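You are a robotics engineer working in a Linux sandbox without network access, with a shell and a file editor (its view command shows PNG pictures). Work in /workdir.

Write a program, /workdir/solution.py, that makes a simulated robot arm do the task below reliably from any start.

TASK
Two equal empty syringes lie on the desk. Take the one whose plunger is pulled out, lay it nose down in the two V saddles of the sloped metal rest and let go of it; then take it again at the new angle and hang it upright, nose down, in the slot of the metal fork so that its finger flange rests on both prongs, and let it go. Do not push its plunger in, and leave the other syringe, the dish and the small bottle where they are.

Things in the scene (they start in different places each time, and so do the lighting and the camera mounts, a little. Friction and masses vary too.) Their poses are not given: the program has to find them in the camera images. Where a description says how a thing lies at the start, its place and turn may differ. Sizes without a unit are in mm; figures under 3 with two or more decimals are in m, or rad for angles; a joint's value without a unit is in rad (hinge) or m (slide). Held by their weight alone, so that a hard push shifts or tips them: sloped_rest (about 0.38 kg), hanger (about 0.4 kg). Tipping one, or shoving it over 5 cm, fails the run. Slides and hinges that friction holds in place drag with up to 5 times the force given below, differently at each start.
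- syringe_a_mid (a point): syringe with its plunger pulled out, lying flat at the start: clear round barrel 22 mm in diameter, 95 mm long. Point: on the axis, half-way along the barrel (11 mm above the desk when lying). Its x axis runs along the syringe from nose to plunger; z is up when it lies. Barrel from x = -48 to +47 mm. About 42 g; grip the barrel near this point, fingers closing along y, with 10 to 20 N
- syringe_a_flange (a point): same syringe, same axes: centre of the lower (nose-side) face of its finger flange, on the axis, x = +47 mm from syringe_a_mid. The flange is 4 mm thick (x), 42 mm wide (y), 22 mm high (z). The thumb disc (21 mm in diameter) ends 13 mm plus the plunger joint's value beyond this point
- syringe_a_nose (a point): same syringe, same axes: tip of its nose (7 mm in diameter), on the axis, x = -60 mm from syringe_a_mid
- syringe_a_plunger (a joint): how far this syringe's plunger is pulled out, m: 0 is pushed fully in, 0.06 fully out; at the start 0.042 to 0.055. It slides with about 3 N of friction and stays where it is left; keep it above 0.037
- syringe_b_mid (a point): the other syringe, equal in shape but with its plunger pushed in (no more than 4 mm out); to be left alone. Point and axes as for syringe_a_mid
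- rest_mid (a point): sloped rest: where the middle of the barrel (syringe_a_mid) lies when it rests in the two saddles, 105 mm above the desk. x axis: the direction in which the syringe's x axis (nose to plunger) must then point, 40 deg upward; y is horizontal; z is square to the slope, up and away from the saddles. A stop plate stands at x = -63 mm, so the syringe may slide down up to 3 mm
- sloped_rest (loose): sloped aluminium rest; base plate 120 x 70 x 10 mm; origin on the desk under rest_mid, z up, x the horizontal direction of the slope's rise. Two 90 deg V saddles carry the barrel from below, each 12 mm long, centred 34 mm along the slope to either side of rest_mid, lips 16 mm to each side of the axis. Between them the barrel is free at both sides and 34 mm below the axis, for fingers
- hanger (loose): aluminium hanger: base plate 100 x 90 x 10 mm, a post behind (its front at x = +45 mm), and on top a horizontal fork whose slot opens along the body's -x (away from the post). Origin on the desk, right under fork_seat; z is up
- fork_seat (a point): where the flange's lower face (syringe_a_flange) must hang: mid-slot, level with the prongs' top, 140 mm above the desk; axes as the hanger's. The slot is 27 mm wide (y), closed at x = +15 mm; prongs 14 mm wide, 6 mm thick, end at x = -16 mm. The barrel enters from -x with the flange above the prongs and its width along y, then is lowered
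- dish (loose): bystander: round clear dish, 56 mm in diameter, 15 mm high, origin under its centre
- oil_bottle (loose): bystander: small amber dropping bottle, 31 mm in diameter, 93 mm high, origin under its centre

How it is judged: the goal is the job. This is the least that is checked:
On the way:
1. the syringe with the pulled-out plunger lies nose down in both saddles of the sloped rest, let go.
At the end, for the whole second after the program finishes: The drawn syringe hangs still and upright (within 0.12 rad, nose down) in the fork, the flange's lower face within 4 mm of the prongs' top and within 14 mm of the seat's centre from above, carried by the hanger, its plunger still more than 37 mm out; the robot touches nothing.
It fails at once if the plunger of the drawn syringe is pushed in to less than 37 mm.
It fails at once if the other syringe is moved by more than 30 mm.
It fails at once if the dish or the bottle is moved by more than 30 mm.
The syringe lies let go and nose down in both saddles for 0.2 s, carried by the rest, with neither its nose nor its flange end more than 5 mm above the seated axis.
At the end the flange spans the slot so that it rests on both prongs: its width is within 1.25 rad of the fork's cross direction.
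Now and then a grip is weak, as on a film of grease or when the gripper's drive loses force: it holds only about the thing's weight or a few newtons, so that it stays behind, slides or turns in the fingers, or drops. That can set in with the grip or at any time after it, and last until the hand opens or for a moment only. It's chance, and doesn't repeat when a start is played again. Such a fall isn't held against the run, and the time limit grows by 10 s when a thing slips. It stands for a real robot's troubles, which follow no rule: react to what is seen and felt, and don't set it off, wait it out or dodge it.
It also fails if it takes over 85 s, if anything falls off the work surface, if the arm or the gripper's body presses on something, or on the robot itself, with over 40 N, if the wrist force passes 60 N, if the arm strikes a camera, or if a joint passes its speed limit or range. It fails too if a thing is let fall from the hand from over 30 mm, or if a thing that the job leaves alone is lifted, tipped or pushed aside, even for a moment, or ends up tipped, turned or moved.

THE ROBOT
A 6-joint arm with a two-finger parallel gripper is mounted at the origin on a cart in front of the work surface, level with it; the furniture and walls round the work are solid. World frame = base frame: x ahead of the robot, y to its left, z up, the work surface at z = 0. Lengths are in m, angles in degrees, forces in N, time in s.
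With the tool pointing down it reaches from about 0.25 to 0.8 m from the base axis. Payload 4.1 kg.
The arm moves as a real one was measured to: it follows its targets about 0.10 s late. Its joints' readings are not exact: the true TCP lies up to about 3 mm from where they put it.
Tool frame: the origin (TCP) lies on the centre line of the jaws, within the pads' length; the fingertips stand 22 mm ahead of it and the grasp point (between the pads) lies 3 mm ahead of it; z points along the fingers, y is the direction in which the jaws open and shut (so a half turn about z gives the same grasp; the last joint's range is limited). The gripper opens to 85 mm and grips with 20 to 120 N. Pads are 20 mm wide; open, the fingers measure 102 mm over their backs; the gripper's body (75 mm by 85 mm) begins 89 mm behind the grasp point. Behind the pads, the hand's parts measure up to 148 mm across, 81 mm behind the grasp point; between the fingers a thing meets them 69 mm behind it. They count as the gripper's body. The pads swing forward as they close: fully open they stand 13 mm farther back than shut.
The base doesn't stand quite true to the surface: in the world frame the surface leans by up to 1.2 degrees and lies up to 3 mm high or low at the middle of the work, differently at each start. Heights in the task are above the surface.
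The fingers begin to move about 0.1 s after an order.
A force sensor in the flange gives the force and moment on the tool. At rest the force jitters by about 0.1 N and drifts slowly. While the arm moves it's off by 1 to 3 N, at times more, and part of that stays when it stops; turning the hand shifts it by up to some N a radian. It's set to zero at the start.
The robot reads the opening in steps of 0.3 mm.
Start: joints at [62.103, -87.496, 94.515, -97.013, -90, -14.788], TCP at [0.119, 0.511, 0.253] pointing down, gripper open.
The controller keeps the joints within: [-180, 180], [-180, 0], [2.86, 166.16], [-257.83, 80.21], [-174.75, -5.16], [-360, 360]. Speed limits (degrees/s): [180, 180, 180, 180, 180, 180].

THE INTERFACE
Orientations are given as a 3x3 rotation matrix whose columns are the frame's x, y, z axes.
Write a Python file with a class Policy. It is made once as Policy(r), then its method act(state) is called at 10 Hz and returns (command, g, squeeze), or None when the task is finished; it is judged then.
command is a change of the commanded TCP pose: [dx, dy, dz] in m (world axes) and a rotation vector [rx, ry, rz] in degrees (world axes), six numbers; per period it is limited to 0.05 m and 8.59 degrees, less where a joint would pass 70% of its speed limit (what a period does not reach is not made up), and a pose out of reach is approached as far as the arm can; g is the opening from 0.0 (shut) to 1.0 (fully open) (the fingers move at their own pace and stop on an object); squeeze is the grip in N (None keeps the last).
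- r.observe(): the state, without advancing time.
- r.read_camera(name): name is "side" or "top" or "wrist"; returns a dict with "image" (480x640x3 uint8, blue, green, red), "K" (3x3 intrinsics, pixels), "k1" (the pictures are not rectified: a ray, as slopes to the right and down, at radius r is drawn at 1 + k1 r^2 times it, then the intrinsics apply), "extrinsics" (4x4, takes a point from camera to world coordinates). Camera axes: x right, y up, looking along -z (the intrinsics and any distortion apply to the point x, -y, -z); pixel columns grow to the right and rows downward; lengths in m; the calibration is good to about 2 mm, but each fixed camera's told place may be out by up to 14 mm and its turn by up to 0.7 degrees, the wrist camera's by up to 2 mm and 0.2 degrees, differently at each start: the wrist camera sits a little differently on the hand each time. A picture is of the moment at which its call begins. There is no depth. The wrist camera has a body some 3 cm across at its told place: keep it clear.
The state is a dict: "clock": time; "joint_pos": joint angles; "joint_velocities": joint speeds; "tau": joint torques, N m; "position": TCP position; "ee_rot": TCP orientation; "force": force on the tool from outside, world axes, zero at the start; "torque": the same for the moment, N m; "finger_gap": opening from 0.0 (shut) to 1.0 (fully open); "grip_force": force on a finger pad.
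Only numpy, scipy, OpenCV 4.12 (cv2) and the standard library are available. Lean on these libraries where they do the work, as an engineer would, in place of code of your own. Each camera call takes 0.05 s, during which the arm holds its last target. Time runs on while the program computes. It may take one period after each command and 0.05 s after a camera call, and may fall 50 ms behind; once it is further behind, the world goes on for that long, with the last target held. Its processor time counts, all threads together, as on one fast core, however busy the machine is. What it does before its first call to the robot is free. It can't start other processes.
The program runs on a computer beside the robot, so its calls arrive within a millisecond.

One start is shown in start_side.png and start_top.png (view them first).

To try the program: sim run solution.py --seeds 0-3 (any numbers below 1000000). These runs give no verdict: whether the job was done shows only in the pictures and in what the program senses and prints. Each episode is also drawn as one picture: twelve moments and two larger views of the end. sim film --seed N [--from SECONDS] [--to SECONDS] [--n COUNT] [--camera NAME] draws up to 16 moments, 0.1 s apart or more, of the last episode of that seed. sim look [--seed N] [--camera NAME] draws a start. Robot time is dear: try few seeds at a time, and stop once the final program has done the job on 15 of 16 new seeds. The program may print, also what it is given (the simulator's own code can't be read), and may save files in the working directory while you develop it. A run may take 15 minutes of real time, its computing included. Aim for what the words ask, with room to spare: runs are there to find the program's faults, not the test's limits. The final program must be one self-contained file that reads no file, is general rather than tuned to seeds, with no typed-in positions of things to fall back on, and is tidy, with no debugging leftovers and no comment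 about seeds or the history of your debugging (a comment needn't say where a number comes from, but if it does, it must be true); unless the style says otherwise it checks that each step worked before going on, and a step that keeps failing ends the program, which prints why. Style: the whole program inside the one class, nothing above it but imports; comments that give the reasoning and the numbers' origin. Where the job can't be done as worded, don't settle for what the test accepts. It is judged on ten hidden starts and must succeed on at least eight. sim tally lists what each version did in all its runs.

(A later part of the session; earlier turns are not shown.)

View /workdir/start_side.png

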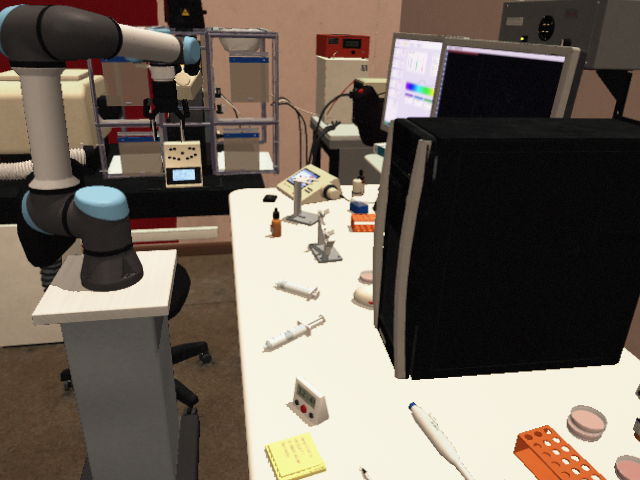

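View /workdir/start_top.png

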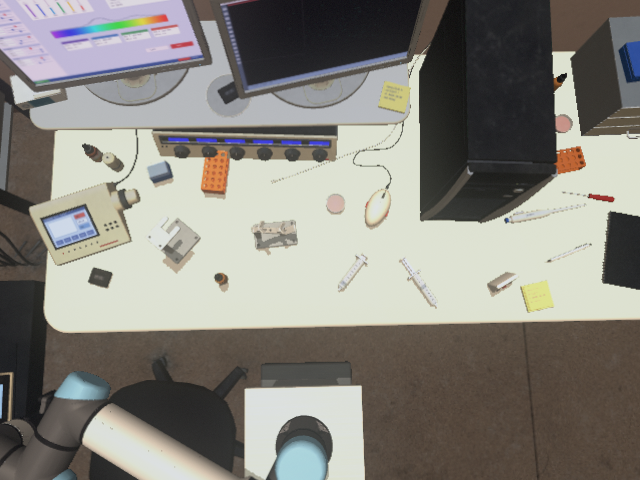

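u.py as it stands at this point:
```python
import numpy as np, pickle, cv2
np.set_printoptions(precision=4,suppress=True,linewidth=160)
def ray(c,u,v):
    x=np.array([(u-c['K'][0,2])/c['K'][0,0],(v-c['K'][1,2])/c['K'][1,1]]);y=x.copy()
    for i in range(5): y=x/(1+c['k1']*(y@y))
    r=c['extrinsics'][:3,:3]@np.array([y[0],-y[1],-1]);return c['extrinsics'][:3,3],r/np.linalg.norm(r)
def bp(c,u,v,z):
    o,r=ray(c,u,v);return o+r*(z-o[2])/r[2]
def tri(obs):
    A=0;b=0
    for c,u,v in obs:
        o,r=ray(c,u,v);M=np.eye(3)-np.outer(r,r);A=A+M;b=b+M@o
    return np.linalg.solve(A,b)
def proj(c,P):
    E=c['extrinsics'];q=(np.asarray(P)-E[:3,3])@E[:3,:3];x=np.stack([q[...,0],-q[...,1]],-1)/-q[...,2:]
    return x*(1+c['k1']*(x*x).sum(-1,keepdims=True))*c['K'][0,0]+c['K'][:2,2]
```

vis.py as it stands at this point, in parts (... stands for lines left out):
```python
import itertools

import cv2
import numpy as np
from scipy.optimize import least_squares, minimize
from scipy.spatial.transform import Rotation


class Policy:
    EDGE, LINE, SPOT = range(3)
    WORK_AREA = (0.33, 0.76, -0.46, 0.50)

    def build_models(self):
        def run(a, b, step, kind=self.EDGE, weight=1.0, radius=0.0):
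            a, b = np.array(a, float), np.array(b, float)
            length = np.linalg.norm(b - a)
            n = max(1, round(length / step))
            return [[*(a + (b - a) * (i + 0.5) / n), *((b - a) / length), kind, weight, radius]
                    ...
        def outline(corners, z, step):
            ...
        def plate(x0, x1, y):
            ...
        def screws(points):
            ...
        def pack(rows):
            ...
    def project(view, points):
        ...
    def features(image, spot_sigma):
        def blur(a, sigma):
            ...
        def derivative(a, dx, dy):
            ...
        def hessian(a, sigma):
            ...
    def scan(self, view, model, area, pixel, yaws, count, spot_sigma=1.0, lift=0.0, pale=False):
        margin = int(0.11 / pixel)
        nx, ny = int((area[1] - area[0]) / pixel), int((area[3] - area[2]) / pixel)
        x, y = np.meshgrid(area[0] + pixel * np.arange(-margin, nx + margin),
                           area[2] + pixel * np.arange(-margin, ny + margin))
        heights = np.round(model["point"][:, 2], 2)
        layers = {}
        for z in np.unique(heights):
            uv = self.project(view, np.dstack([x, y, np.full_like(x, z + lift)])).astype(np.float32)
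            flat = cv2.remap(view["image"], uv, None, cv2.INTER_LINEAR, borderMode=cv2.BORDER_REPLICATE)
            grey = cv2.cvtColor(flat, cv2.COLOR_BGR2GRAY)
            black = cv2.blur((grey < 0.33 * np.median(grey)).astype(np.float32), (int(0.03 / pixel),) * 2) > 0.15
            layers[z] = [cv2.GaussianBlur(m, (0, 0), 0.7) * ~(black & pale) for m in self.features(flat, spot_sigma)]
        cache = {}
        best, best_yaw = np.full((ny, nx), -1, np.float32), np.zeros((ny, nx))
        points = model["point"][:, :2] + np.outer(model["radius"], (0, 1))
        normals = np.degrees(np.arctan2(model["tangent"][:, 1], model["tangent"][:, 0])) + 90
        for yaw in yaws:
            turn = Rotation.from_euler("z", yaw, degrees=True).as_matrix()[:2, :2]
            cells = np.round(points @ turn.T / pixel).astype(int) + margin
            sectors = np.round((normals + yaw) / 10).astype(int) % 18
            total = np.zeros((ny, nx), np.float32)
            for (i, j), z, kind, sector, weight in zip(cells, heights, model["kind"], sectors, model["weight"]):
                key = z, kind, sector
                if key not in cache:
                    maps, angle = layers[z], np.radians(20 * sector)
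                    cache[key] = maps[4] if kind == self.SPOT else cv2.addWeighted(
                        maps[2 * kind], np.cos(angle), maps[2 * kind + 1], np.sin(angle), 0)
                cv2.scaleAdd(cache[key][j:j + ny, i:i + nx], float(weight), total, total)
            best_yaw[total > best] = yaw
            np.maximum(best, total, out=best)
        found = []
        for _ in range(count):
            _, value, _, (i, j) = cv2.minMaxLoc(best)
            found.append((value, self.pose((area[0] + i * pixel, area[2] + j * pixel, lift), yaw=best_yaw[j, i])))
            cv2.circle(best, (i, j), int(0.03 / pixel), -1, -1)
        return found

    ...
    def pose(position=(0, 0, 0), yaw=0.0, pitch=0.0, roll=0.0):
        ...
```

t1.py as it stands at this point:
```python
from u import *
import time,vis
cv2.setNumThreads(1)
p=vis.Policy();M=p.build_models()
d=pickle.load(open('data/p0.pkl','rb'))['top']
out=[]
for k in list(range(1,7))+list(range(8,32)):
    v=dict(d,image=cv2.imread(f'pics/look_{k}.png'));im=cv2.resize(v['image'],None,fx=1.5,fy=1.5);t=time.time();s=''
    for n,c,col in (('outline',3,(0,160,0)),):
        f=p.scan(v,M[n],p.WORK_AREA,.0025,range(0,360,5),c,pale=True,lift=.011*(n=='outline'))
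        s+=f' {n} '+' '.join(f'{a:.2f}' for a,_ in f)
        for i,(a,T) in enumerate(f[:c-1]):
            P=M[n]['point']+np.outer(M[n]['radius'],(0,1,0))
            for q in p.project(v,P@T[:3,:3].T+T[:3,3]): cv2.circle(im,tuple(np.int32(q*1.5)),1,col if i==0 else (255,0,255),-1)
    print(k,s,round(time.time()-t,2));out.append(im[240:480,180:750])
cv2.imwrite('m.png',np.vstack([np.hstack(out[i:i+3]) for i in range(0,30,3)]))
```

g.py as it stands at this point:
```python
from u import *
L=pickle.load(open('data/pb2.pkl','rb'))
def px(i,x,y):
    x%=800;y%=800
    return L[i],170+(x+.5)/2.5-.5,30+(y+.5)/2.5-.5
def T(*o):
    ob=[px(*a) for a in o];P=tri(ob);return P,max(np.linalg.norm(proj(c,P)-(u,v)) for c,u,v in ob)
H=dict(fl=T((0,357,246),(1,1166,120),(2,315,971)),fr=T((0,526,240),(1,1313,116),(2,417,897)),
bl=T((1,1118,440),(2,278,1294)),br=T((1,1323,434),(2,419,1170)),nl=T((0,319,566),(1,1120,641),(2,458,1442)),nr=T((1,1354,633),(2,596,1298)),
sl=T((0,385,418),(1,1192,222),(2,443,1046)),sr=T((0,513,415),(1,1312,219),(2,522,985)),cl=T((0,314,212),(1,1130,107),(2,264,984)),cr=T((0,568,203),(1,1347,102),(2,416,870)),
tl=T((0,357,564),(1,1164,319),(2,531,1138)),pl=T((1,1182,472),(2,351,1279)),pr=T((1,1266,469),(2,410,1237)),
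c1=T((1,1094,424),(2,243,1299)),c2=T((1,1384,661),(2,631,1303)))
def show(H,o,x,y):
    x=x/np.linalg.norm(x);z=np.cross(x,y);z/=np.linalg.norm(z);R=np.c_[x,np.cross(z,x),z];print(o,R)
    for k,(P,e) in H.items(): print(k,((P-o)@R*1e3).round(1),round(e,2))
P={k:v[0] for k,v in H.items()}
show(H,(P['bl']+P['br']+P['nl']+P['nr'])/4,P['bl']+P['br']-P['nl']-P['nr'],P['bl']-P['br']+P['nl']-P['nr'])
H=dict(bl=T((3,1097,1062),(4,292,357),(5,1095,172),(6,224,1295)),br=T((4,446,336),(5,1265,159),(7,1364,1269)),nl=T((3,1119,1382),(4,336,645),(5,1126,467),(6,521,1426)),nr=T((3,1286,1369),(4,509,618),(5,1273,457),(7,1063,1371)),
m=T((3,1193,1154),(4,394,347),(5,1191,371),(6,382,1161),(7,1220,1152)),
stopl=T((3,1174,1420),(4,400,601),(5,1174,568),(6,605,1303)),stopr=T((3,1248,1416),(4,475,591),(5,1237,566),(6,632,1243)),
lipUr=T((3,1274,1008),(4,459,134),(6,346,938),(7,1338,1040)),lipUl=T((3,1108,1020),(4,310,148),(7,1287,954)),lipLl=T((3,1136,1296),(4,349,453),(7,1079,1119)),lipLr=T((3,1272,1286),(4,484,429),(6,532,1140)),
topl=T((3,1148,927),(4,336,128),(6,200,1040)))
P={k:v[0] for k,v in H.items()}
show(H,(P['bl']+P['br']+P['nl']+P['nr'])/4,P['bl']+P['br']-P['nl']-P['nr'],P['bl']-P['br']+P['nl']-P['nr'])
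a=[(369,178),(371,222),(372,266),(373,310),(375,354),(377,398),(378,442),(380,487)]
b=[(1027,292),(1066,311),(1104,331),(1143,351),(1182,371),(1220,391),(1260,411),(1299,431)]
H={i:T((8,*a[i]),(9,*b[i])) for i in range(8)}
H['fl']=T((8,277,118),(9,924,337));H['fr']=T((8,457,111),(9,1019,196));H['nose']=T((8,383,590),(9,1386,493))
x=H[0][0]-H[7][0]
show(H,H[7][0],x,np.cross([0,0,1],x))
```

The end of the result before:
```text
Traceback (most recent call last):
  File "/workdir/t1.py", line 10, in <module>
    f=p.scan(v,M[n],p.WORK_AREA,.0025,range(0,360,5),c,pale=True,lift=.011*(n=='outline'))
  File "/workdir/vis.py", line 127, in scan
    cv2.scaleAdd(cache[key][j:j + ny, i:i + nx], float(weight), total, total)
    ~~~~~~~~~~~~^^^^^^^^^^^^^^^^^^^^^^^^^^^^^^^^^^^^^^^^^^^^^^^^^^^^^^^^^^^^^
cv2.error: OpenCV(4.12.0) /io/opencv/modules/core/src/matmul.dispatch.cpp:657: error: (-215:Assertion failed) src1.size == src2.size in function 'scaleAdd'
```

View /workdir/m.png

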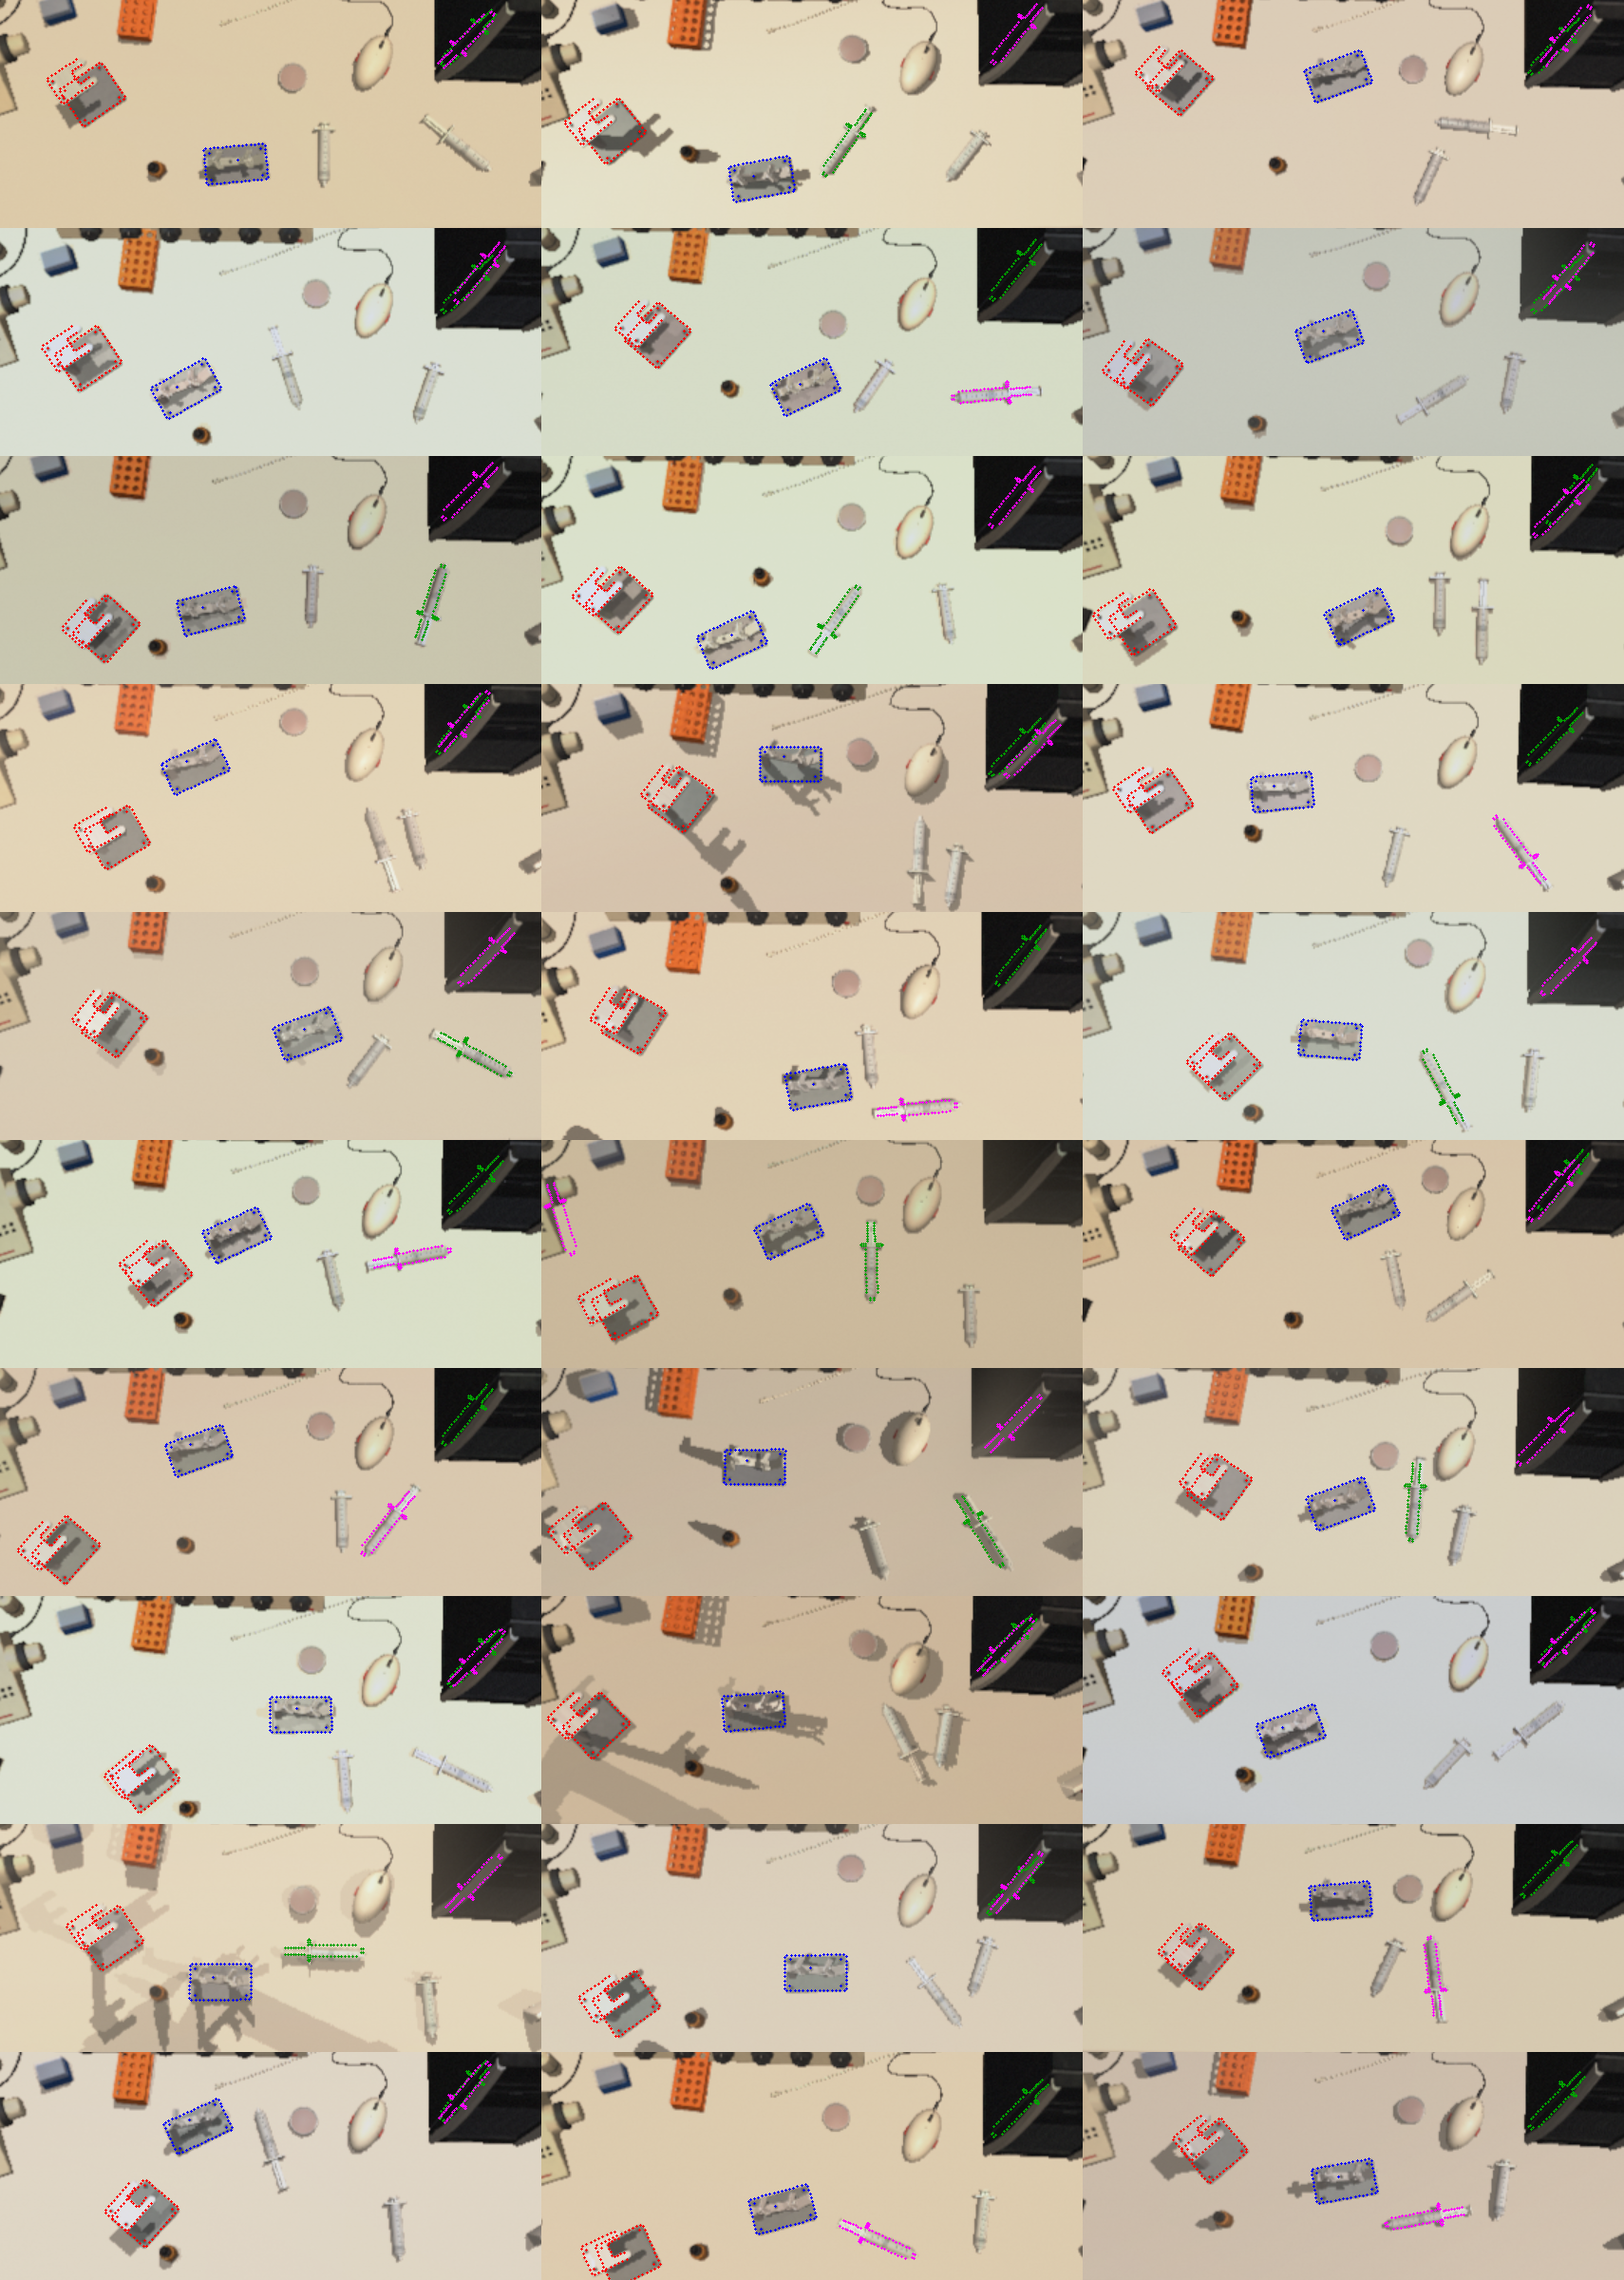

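```bash
cd /workdir; sed -i 's|margin = int(0.11 / pixel)|margin = int((np.linalg.norm(model["point"][:, :2], axis=1).max() + 0.005) / pixel) + 1|' vis.py; sed -i 's/im\[240:480,180:750\]/im[240:480,300:750]/; s/i:i+3\]) for i in range(0,30,3)/i:i+5]) for i in range(0,30,5)/' t1.py; python3 t1.py
```

View /workdir/m.png

```text
1  outline 0.41 0.32 0.32 0.1
2  outline 0.46 0.35 0.33 0.1
3  outline 0.42 0.34 0.32 0.1
4  outline 0.38 0.30 0.29 0.1
5  outline 0.44 0.34 0.27 0.1
6  outline 0.39 0.33 0.29 0.1
8  outline 0.50 0.32 0.27 0.09
9  outline 0.45 0.31 0.29 0.1
10  outline 0.42 0.30 0.28 0.1
11  outline 0.39 0.29 0.28 0.1
12  outline 0.41 0.37 0.35 0.1
13  outline 0.41 0.32 0.32 0.1
14  outline 0.45 0.43 0.33 0.1
15  outline 0.42 0.32 0.29 0.11
16  outline 0.43 0.42 0.32 0.1
17  outline 0.41 0.31 0.30 0.11
18  outline 0.41 0.40 0.32 0.1
19  outline 0.41 0.33 0.29 0.1
20  outline 0.46 0.41 0.33 0.1
21  outline 0.45 0.36 0.35 0.11
22  outline 0.45 0.37 0.32 0.1
23  outline 0.41 0.30 0.28 0.1
24  outline 0.43 0.39 0.37 0.1
25  outline 0.35 0.31 0.30 0.11
26  outline 0.42 0.33 0.33 0.1
27  outline 0.40 0.29 0.28 0.11
28  outline 0.46 0.33 0.32 0.1
29  outline 0.41 0.34 0.31 0.11
30  outline 0.42 0.28 0.26 0.1
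31  outline 0.43 0.36 0.31 0.1
```

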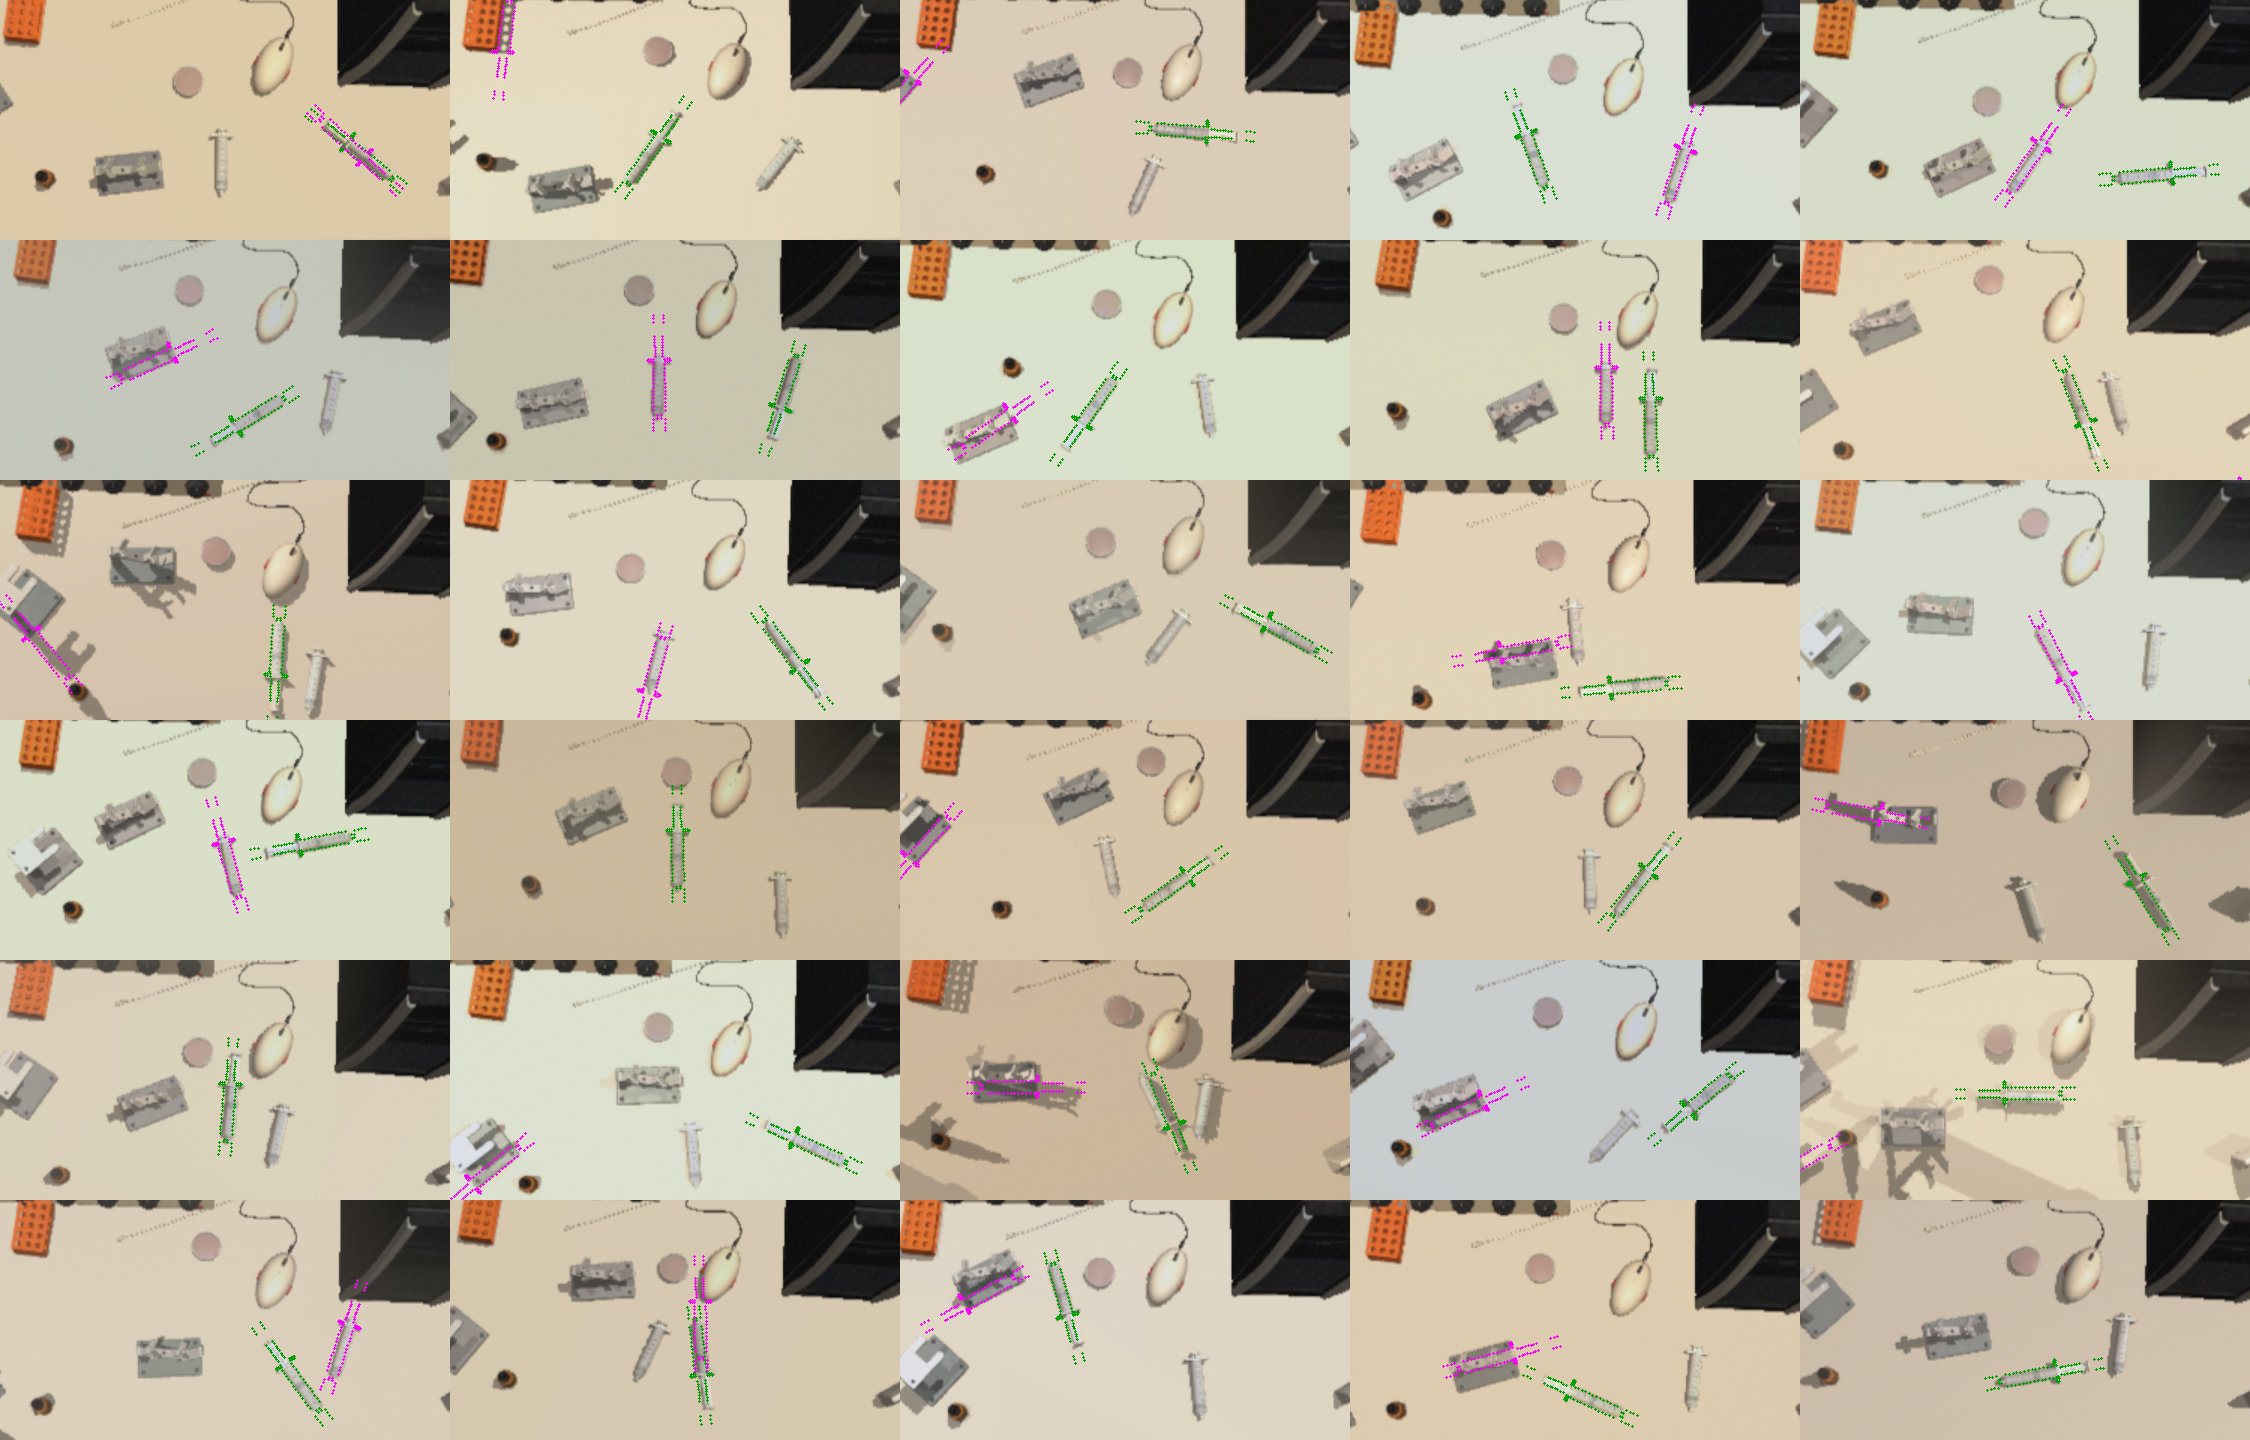

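```bash
cd /workdir; python3 - <<'E'
s=open('vis.py').read()
s=s.replace("import itertools\n\n","").replace("least_squares, minimize","differential_evolution, minimize")
s=s.replace("    WORK_AREA = (0.33, 0.76, -0.46, 0.50)\n",'''    WORK_AREA = (0.33, 0.76, -0.46, 0.48)
    FURNITURE = np.array([[(0.595, -0.56, 0), (1.2, -0.335, 0.47)],
                          [(0.78, -0.8, 0), (1.2, 0.8, 0.13)],
                          [(0.89, -0.8, 0), (1.2, 0.8, 0.80)]])
    JOINT_RANGE = np.array([(-175, -175, 12, -245, -168, -355), (175, -5, 155, 60, -12, 355)])
    TIP = 0.022
    AJAR = 0.046 / 0.085
    SQUEEZE = 20
    UP = np.array([0.0, 0.0, 1.0])

    class Trouble(Exception):
        pass

    def __init__(self, r):
        cv2.setNumThreads(1)
        self.r = r
        self.models = self.build_models()
        self.steps = self.job()
        self.state = self.command = self.mount = None
        self.opening = 1.0
        self.held = None
        self.side_error = 0.0
        self.top_error = np.zeros(3)
        self.fixtures = {}

    def act(self, state):
        self.state = state
        if self.command is None:
            self.command = self.tcp()
        try:
            return next(self.steps, None)
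        except self.Trouble as trouble:
            print(f"giving up: {trouble}")
            return None

    def report(self, text):
        print(f"{self.state['clock']:5.1f} s  {text}")

    def job(self):
        top = self.snap("top")
        for name in ("hanger", "rest"):
            yield from self.locate_fixture(name, top)
        lying = yield from self.find_on_desk(top)
        yield from self.pick_from_desk(lying)
        yield from self.lay_in_rest()
        seated = yield from self.find_in_rest()
        yield from self.pick_from_rest(seated)
        yield from self.hang()
        yield from self.check_hanging()

    def locate_fixture(self, name, top):
        model = self.models[name]
        for _, guess in self.scan(top, model, self.WORK_AREA, 0.0025, range(0, 360, 5), 3):
            yaw = self.heading(guess)
            if name == "rest" and np.sin(np.radians(yaw)) < 0:
                yaw += 180
            aim = guess[:3, 3] + self.top_error + (0, 0, 0.07)
            view = yield from self.look_from([self.viewpoint(aim, yaw + turn, 12, 0.34) for turn in (0, -40, 40)])
            yaws = [yaw + flip + turn for flip in range(0, 360, 90) for turn in range(-8, 9, 2)]
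            pose = self.scan(view, model, self.around(aim, 0.04), 0.001, yaws, 1, spot_sigma=2.5)[0][1]
            aim, yaw = pose[:3, 3] + (0, 0, 0.08), self.heading(pose)
            turns = (0, -20, -40) if name == "hanger" else (-35, -50, -65)
            second = yield from self.look_from([self.viewpoint(aim, yaw + turn, 38, 0.32) for turn in turns])
            pose, score = self.fit(model, [view, second], pose, (10, 10, 14, 1.5, 1.5, 4))
            self.report(f"{name} at {pose[:3, 3].round(4)}, heading {self.heading(pose):.1f}, match {score:.2f} up {pose[:3,2].round(3)}")
            if score > 0.25:
                self.fixtures[name] = pose
                if np.linalg.norm(pose[:2, 3] - guess[:2, 3]) < 0.05:
                    self.top_error[:2] = pose[:2, 3] - guess[:2, 3]
                return
        raise self.Trouble(f"the {name} was not found")

    def find_on_desk(self, top):
        def rank(candidate):
            score, pose = candidate
            nearest = min(np.linalg.norm(pose[:2, 3] - f[:2, 3]) for f in self.fixtures.values())
            return score - 0.1 * (nearest < 0.1)

        height = self.fixtures["rest"][2, 3] + 0.011
        found = self.scan(top, self.models["outline"], self.WORK_AREA, 0.0025, range(0, 360, 5), 8,
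                          lift=height, pale=True)
        for _, guess in sorted(found, key=rank, reverse=True)[:4]:
            aim, yaw = self.at(guess, (0.025, 0, 0)) + self.top_error, self.heading(guess)
            view = yield from self.look_from([self.viewpoint(aim, yaw + turn, 0, 0.34) for turn in (0, 45, -45, 180)])
            model = self.models["syringe"]
            pose = self.scan(view, model, self.around(aim, 0.06), 0.001, np.arange(0, 360, 3), 1,
                             lift=height, pale=True)[0][1]
            pose, score = self.fit(model, [view], pose, (5, 4, 14, 0, 0, 3))
            rod = self.match(self.models["rod"], [view], pose[None])[0]
            self.report(f"syringe at {pose[:3, 3].round(4)}, heading {self.heading(pose):.1f}, match {score:.2f}, plunger rod {rod:.2f}")
            if score > 0.25 and rod > 0.15:
                return pose
        raise self.Trouble("the drawn syringe was not found on the desk")

    def grip(self, lean, along, depth):
        pose = self.pose((along, 0, 0), pitch=lean) @ np.diag([1.0, -1, -1, 1])
        return pose @ self.pose((0, -self.side_error, depth - self.TIP))

    def seat(self):
        return self.fixtures["rest"] @ self.pose((0, 0, 0.105), pitch=-40)

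    def pick_from_desk(self, lying):
        def desk_grip(lean):
            angle = np.radians(lean)
            return self.grip(lean, 0, (0.009 - 0.010 * np.sin(angle)) / np.cos(angle))

        def room(lean):
            return min(self.clearance(pose @ desk_grip(lean)) for pose in (lying, self.seat()))

        grip = desk_grip(self.first_clear((0, 10, 20, 30), room))
        self.opening = self.AJAR
        yield from self.travel(self.raised(lying @ grip, 0.15))
        view = yield from self.look_from([self.raised(lying @ grip, 0.07)])
        lying, score = self.fit(self.models["syringe"], [view], lying, (4, 4, 8, 0, 0, 2))
        self.report(f"close {lying[:3,3].round(4)} {score:.2f}")
        target = lying @ grip
        yield from self.move(self.raised(target, 0.002))
        touched = yield from self.feel_down(0.013, 0.001, 3.0)
        yield from self.move(self.raised(self.tcp(), 0.0045) if touched else target)
        self.report(f"touch {touched} {(self.command-target)[2,3]:.4f}")
        yield from self.close_on(lying)
        yield from self.move(self.raised(self.command, 0.04))
        yield from self.check_grip()
        self.side_error = self.held[1, 3]

    def lay_in_rest(self):
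        seat = self.seat() @ self.pose((0.0015, 0, 0))
        yield from self.travel(self.raised(self.holding_at(seat), 0.085))
        yield from self.move(self.raised(self.holding_at(seat), 0.03))
        yield from self.check_grip()
        target = self.holding_at(seat)
        yield from self.move(self.raised(target, 0.005))
        touched = yield from self.feel_down(0.008, 0.0006, 1.5)
        self.report(f"touch {touched} {(self.tcp()-target)[2,3]:.4f}")
        yield from self.release()
        yield from self.move(self.command @ self.pose((0, 0, -0.04)))

    def find_in_rest(self):
        seat = self.seat()
        view = yield from self.look_from([self.raised(seat @ self.grip(40, -0.002, 0.016), 0.055)])
        pose, score = self.fit(self.models["syringe"], [view], seat, (8, 4, 4, 15, 3, 3))
        self.report(f"in the rest: {self.offset(seat, pose).round(1)} match {score:.2f}")
        return pose

    def pick_from_rest(self, seated):
        seat = self.seat()
        seated = seat @ self.pose((self.offset(seat, seated)[0] / 1000, 0, 0))
        yield from self.move(seated @ self.grip(40, -0.002, 0.016))
        yield from self.close_on(seated)
        yield from self.move(self.raised(self.command, 0.05))
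        yield from self.check_grip()

    def hang(self):
        hung = self.fixtures["hanger"] @ self.pose((0, 0, 0.093), pitch=-90)

        def entry(back):
            return self.raised(self.holding_at(hung), 0.005) @ self.pose((0, 0, -back))

        yield from self.travel(self.raised(entry(0.10), 0.05))
        yield from self.move(entry(0.10))
        yield from self.move(entry(0.055))
        yield from self.check_grip()
        yield from self.move(entry(0.055))
        yield from self.move(entry(0), speed=0.06)
        touched = yield from self.feel_down(0.008, 0.0006, 1.5)
        self.report(f"touch {touched} {(self.tcp()-self.holding_at(hung))[2,3]:.4f}")
        yield from self.release()
        yield from self.move(self.command @ self.pose((0, 0, -0.07)), speed=0.1)

    def check_hanging(self):
        hung = self.fixtures["hanger"] @ self.pose((0, 0, 0.093), pitch=-90)
        view = yield from self.look_from([self.command])
        pose, score = self.fit(self.models["syringe"], [view], hung, (6, 4, 8, 15, 4, 4))
        self.report(f"hanging: {self.offset(hung, pose).round(1)} match {score:.2f}")

    def holding_at(self, pose):
        return pose @ np.linalg.inv(self.held)

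    def close_on(self, syringe):
        yield from self.wait(1)
        self.opening = 0.0
        yield from self.fingers_still()
        if abs(self.gap() - 0.022) > 0.004:
            raise self.Trouble(f"the fingers shut to {1000 * self.gap():.0f} mm")
        self.held = np.linalg.inv(self.tcp()) @ syringe

    def release(self):
        self.held, self.opening = None, self.AJAR
        yield from self.fingers_still()

    def fingers_still(self):
        yield from self.wait(3)
        for _ in range(20):
            before = self.gap()
            yield from self.wait(1)
            if abs(self.gap() - before) < 0.0005:
                return

    def check_grip(self):
        view = yield from self.look_from([self.command])
        expected = self.tcp() @ self.held
        pose, score = self.fit(self.models["syringe"], [view], expected, (6, 4, 6, 0, 8, 0))
        self.report(f"in hand: {self.offset(expected, pose).round(1)} match {score:.2f} gap {self.gap():.4f} force {self.state['grip_force']:.1f}")
        self.held = np.linalg.inv(self.tcp()) @ pose

    def gap(self):
        return 0.085 * self.state["finger_gap"]

    def tcp(self):
        pose = np.eye(4)
        pose[:3, :3], pose[:3, 3] = self.state["ee_rot"], self.state["position"]
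        return pose

    def step_to(self, pose):
        turn = Rotation.from_matrix(pose[:3, :3] @ self.command[:3, :3].T).as_rotvec(degrees=True)
        change = np.r_[pose[:3, 3] - self.command[:3, 3], turn]
        self.command = pose
        yield change, self.opening, self.SQUEEZE
        if self.held is not None and self.gap() < 0.014:
            self.held = None
            raise self.Trouble("the syringe slipped out of the fingers")

    def wait(self, periods):
        for _ in range(periods):
            yield from self.step_to(self.command)

    def route(self, start, goal, pace):
        first, last = ((self.heading(pose) + 90) % 360 - 90 for pose in (start, goal))
        short = (last - first + 180) % 360 - 180
        turn = short if abs(short) < 30 else last - first
        spin = Rotation.from_euler("z", turn, degrees=True)
        begin = Rotation.from_matrix(start[:3, :3])
        lean = (begin.inv() * spin.inv() * Rotation.from_matrix(goal[:3, :3])).as_rotvec()

        def poses(s):
            share = pace(s)
            out = np.tile(np.eye(4), (len(s), 1, 1))
            out[:, :3, :3] = (Rotation.from_rotvec(np.outer(share * turn, self.UP), degrees=True) * begin
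                              * Rotation.from_rotvec(np.outer(share, lean))).as_matrix()
            out[:, :3, 3] = start[:3, 3] + np.outer(s, goal[:3, 3] - start[:3, 3])
            return out
        return poses

    def move(self, goal, speed=0.35):
        s = np.linspace(0, 1, 25)
        routes = [self.route(self.command, goal, pace)
                  for pace in (lambda s: s, lambda s: s ** 3, lambda s: 1 - (1 - s) ** 3)]
        route = self.first_clear(routes, lambda route: self.clearance(route(s)), 0.015)
        poses = route(s)
        turns = Rotation.from_matrix(poses[:, :3, :3])
        joints = np.unwrap(self.arm(poses)[0], period=360, axis=0)
        spans = np.max([np.linalg.norm(np.diff(poses[:, :3, 3], axis=0), axis=1) / speed,
                        np.degrees((turns[1:] * turns[:-1].inv()).magnitude()) / 78,
                        np.abs(np.diff(joints, axis=0)).max(axis=1) / 110], axis=0)
        times = np.r_[0, np.cumsum(spans)]
        if times[-1] < 1e-4:
            return
        ramp = 4
        n = int(np.ceil(times[-1] / 0.1))
        speeds = np.convolve(np.ones(n), np.ones(ramp))
        for pose in route(np.interp(np.cumsum(speeds) / speeds.sum() * times[-1], times, s)):
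            yield from self.step_to(pose)

    def travel(self, goal):
        safe = 0.17 if self.held is None else 0.19
        if np.linalg.norm(goal[:2, 3] - self.command[:2, 3]) > 0.06 and self.command[2, 3] < safe - 0.01:
            yield from self.move(self.raised(self.command, safe - self.command[2, 3]))
        yield from self.move(goal)

    def feel_down(self, reach, step, threshold):
        yield from self.wait(2)
        zero = self.state["force"][2]
        log = []
        for _ in range(round(reach / step)):
            yield from self.step_to(self.raised(self.command, -step))
            log.append(round(float(self.state["force"][2] - zero),1))
            if self.state["force"][2] - zero > threshold:
                yield from self.step_to(self.raised(self.command, 1.5 * step))
                print(log)
                return True
        print(log)
        return False

    def look_from(self, poses):
        yield from self.travel(self.first_clear(poses, self.clearance))
        yield from self.wait(2)
        return self.snap("wrist")

    def viewpoint(self, aim, yaw, tilt, distance):
        pose = self.pose(aim, yaw=yaw, pitch=-tilt) @ np.diag([1.0, -1, -1, 1])
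        return pose @ self.pose(np.array([0.10, -0.03, -1]) * distance - (0.074, -0.016, -0.166))

    @staticmethod
    def arm(poses):
        d1, upper, fore, d4, d5, d6 = 0.1625, 0.425, 0.3922, 0.1333, 0.0997, 0.286
        x, y, z, tcp = (poses[:, :3, i] for i in range(4))
        wrist3 = tcp - d6 * z
        q1 = np.arctan2(wrist3[:, 1], wrist3[:, 0]) - np.arcsin(np.clip(d4 / np.hypot(*wrist3[:, :2].T), -1, 1))
        out = np.c_[np.cos(q1), np.sin(q1), 0 * q1]
        left = np.c_[-np.sin(q1), np.cos(q1), 0 * q1]
        q5 = -np.arccos(np.clip((z * left).sum(1), -1, 1))
        axis5 = np.cross(z, left) / -np.sin(q5)[:, None]
        wrist2 = wrist3 - d5 * axis5
        wrist1 = wrist2 - d4 * left
        r, h = (wrist1 * out).sum(1), wrist1[:, 2] - d1
        q3 = np.arccos(np.clip((r * r + h * h - upper ** 2 - fore ** 2) / (2 * upper * fore), -1, 1))
        q2 = -np.arctan2(h, r) - np.arctan2(fore * np.sin(q3), upper + fore * np.cos(q3))
        q4 = np.arctan2(-(axis5 * out).sum(1), -axis5[:, 2]) - q2 - q3
        q4 = (q4 + 1.5 * np.pi) % (2 * np.pi) - 1.5 * np.pi
        q6 = np.arctan2(-(axis5 * y).sum(1), (axis5 * x).sum(1))
        return np.degrees(np.c_[q1, q2, q3, q4, q5, q6]), np.stack([wrist1, wrist2, wrist3], axis=1)

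    def clearance(self, poses):
        poses = np.reshape(poses, (-1, 4, 4))
        joints, wrists = self.arm(poses)
        balls = [(0, 0, -0.19, 0.05), (0, 0, -0.12, 0.058), (0, 0.05, -0.08, 0.03), (0, -0.05, -0.08, 0.03),
                 (0.074, -0.016, -0.166, 0.028), (0, 0, 0, 0.035)]
        if self.held is not None:
            balls += [(*self.at(self.held, (x, 0, 0)), 0.012) for x in (-0.055, 0.11)]
        balls = np.array(balls)
        centres = np.concatenate([wrists, balls[:, :3] @ poses[:, :3, :3].transpose(0, 2, 1) + poses[:, None, :3, 3]], axis=1)
        radii = np.r_[0.07, 0.062, 0.062, balls[:, 3]]
        room = min((np.linalg.norm(centres - centres.clip(low, high), axis=2) - radii).min()
                   for low, high in self.FURNITURE)
        excess = np.maximum(self.JOINT_RANGE[0] - joints, joints - self.JOINT_RANGE[1]).max()
        return room if excess < 0 else min(room, 0) - 0.01 - 0.002 * excess

    @staticmethod
    def first_clear(options, room, enough=0.03):
        rooms = []
        for option in options:
            rooms.append(room(option))
            if rooms[-1] > enough:
                return option
        return options[np.argmax(rooms)]

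    def snap(self, camera):
        view = dict(self.r.read_camera(camera))
        if camera == "wrist":
            free = np.ones(view["image"].shape[:2], np.uint8)
            half = self.gap() / 2
            tip = self.TIP - 0.013 * self.state["finger_gap"] ** 2.6
            boxes = [((-0.010, 0.010), (side * half, side * (half + 0.0085)), (-0.07, tip)) for side in (-1, 1)]
            boxes += [((-0.02, 0.02), (side * half, side * 0.074), (-0.1, tip - 0.08)) for side in (-1, 1)]
            boxes += [((-0.03, 0.03), (-0.04, 0.04), (-0.1, -0.086))]
            for box in boxes:
                corners = self.at(self.tcp(), np.stack(np.meshgrid(*box), -1).reshape(-1, 3))
                cv2.fillConvexPoly(free, cv2.convexHull(self.project(view, corners).astype(np.int32)), 0)
            free = cv2.erode(free, np.ones((9, 9), np.uint8))
            maps = [m * free for m in self.features(view["image"], 3.2)]
            sharp = np.vstack([np.dstack(maps[:2]), np.dstack(maps[2:4]), np.dstack([maps[4], 0 * maps[4]])])
            view["sharp"] = cv2.GaussianBlur(sharp, (0, 0), 0.6)
            view["soft"] = cv2.GaussianBlur(sharp, (0, 0), 2.5)
            view["free"] = free
        return view

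    def match(self, model, views, poses, blur="sharp"):
        total = 0
        for view in views:
            camera = np.linalg.inv(view["extrinsics"]) @ poses
            turn, place = camera[:, :3, :3].astype(np.float32), camera[:, :3, 3:].astype(np.float32)
            sideways = np.cross(turn[:, :, 0], place[:, :, 0])
            sideways /= np.linalg.norm(sideways, axis=1, keepdims=True)
            x, y, z = (turn @ model["point"].T + place + sideways[:, :, None] * model["radius"]).transpose(1, 0, 2)
            tx, ty, tz = (turn @ model["tangent"].T).transpose(1, 0, 2)
            depth = np.maximum(-z, 0.01)
            x, y = x / depth, -y / depth
            dx, dy = tx + x * tz, -ty + y * tz
            (fx, _, cx), (_, fy, cy) = view["K"][:2].tolist()
            bend = 1 + float(view["k1"]) * np.minimum(x * x + y * y, 2)
            u, v = x * bend * fx + cx, y * bend * fy + cy
            rows = len(view["image"])
            u[(v < 2) | (v > rows - 3)] = -9
            seen = cv2.remap(view[blur], u, v + (rows * model["kind"]).astype(np.float32), cv2.INTER_LINEAR)
            along = (seen[..., 0] * (dy * dy - dx * dx) - seen[..., 1] * 2 * dx * dy) / (dx * dx + dy * dy + 1e-9)
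            total = total + np.where(model["kind"] == self.SPOT, seen[..., 0], along) @ model["weight"]
        return total / len(views)

    def fit(self, model, views, guess, spread):
        spread = np.array(spread, float)
        free = np.flatnonzero(spread)

        def poses(x):
            change = np.zeros((len(x), 6))
            change[:, free] = x
            out = np.tile(np.eye(4), (len(x), 1, 1))
            out[:, :3, :3] = Rotation.from_rotvec(change[:, 3:], degrees=True).as_matrix()
            out[:, :3, 3] = change[:, :3] / 1000
            return guess @ out

        def cost(x, blur):
            return 0.01 * ((x / spread[free]) ** 2).sum(axis=1) - self.match(model, views, poses(x), blur)

        def cost_and_slope(x):
            probes = 0.15 * np.eye(len(x))
            values = cost(np.vstack([x, x + probes, x - probes]), "sharp")
            return values[0], (values[1:len(x) + 1] - values[len(x) + 1:]) / 0.3

        bounds = np.c_[-spread[free], spread[free]]
        coarse = differential_evolution(lambda x: cost(x.T, "soft"), bounds, popsize=12, maxiter=30, tol=0,
                                        strategy="randtobest1bin", recombination=0.9, x0=np.zeros(len(free)),
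                                        vectorized=True, updating="deferred", polish=False, rng=0)
        fine = min((minimize(cost_and_slope, x, jac=True, method="L-BFGS-B", bounds=bounds, options=dict(maxfun=40))
                    for x in (coarse.x, np.zeros(len(free)))), key=lambda result: result.fun)
        pose = poses(fine.x[None])
        return pose[0], self.match(model, views, pose)[0]

    @staticmethod
    def heading(pose):
        return np.degrees(np.arctan2(pose[1, 0], pose[0, 0]))

    @staticmethod
    def at(pose, points):
        return np.asarray(points) @ pose[:3, :3].T + pose[:3, 3]

    def raised(self, pose, height):
        return self.pose((0, 0, height)) @ pose

    @staticmethod
    def around(point, reach):
        return point[0] - reach, point[0] + reach, point[1] - reach, point[1] + reach

    @staticmethod
    def offset(reference, pose):
        change = np.linalg.inv(reference) @ pose
        return np.r_[1000 * change[:3, 3], Rotation.from_matrix(change[:3, :3]).as_rotvec(degrees=True)]
''')
open('solution.py','w').write(s)
E
cat > devtail.py <<'E'


import pickle, time as _t
_P = Policy
class Policy(_P):
    def __init__(s, r):
        super().__init__(r); s.rec=[]; s.trace=[]; s.tag=None; s.views=[]
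        np.set_printoptions(suppress=True,linewidth=170)
    def snap(s, camera):
        v=super().snap(camera); v['id']=len(s.views)
        raw={k:v[k] for k in ('image','K','k1','extrinsics')}; raw.update(st=s.state,camera=camera)
        s.views.append(raw)
        if s.tag is None: s.tag='%.3f'%v['K'][0,0]; print('TAG',s.tag)
        s.put(('view',raw)); return v
    def put(s,x):
        with open(f'/workdir/data/log_{s.tag}.pkl','ab' if len(s.views)>1 or x[0]!='view' else 'wb') as f: pickle.dump(x,f)
    def fit(s, model, views, guess, spread, *a, **k):
        out=super().fit(model,views,guess,spread,*a,**k)
        name=[n for n in s.models if s.models[n] is model][0]
        s.put(('fit',dict(name=name,ids=[v['id'] for v in views],guess=guess,spread=spread,out=out,held=s.held,clock=s.state['clock']))); return out
    def act(s, st):
        out=super().act(st)
        if s.tag: s.put(('st',st,s.command,s.opening))
        return out
E
cat > dev.sh <<'E'
cat solution.py devtail.py > dev.py; sim run dev.py --seeds $1 | tee -a runs.log
E
cat > t2.py <<'E'
from u import *
import time,solution,ik
p=solution.Policy(None)
for f in ('pb','pb2'):
  for c in pickle.load(open(f'data/{f}.pkl','rb'))[::2]:
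    p.state=c['st'];print(p.arm(p.tcp()[None])[0][0]-c['st']['joint_pos'],p.clearance(p.tcp()))
L=pickle.load(open('data/pb2.pkl','rb'))
class R:
    def read_camera(s,n): return s.c
p.r=R()
def V(i): p.r.c=L[i];p.state=L[i]['st'];return p.snap('wrist')
t=time.time();v=[V(i) for i in range(10)];print((time.time()-t)/10)
for n,ids,aim,sp in (('hanger',(0,1),(.52,.3),(10,10,14,1.5,1.5,4)),('hanger',(0,2),(.52,.3),(10,10,14,1.5,1.5,4)),('rest',(3,6),(.52,.03),(10,10,14,1.5,1.5,4)),('rest',(5,4),(.52,.03),(10,10,14,1.5,1.5,4)),('rest',(3,7),(.52,.03),(10,10,14,1.5,1.5,4)),('syringe',(8,),(.44,-.28),(5,4,14,0,0,3)),('syringe',(9,),(.44,-.28),(5,4,14,0,0,3))):
    t=time.time();s,g=p.scan(v[ids[0]],p.models[n],p.around(aim,.04),.001,range(0,360,3),1,2.5,lift=.011*(n=='syringe'))[0];t1=time.time()
    P,sc=p.fit(p.models[n],[v[i] for i in ids],g,sp);print(n,round(s,2),round(sc,2),P[:3,3],P[:3,2],p.heading(P),round(t1-t,2),round(time.time()-t1,2))
E
python3 t2.py
```

```text
[ 0.0587  0.0357 -0.0495  0.0138 -0.      0.0587] 0.20330253508522644
[ 0.1002  0.0622 -0.1027  0.0248 -0.0476  0.0895] 0.23986918048271913
[ 0.0863  0.0082 -0.0047 -0.0511  0.0378  0.091 ] 0.06196930988254948
[ 0.081   0.0391 -0.0381 -0.001  -0.      0.081 ] 0.1443866104465257
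[ 0.0765  0.0285 -0.0336 -0.0124  0.0101  0.0778] 0.18747854709432407
[ 0.1385  0.0497 -0.0467 -0.1361  0.0225  0.1908] 0.22496421722319568
[ 0.0851  0.0042  0.0002 -0.0406  0.041   0.0829] 0.026508599237922287
[ 0.1692  0.0788 -0.0544 -0.1749  0.0146  0.226 ] 0.2165453994119381
[ 0.0978  0.0368 -0.0518 -0.0104  0.0061  0.1008] 0.15532109243463196
0.033734703063964845
hanger 0.47 0.57 [0.5341 0.2818 0.0065] [-0.0032 -0.0076  1.    ] 126.8790717083021 0.05 0.05
hanger 0.47 0.55 [0.5342 0.2814 0.0067] [-0.0022 -0.0044  1.    ] 126.71919218518619 0.05 0.05
rest 0.54 0.52 [0.5348 0.0192 0.0014] [-0.0022 -0.0119  0.9999] 108.95059099821107 0.03 0.04
rest 0.58 0.64 [0.5345 0.0201 0.0023] [-0.0006 -0.0057  1.    ] 109.16433760269418 0.03 0.04
rest 0.54 0.53 [0.5351 0.019  0.0016] [ 0.0076 -0.0056  1.    ] 109.01031353566722 0.03 0.04
syringe 0.5 0.56 [ 0.4415 -0.2684  0.0114] [0. 0. 1.] 42.163316062191136 0.05 0.02
syringe 0.46 0.55 [ 0.4418 -0.2683  0.0106] [0. 0. 1.] 41.4448530951386 0.05 0.03
```

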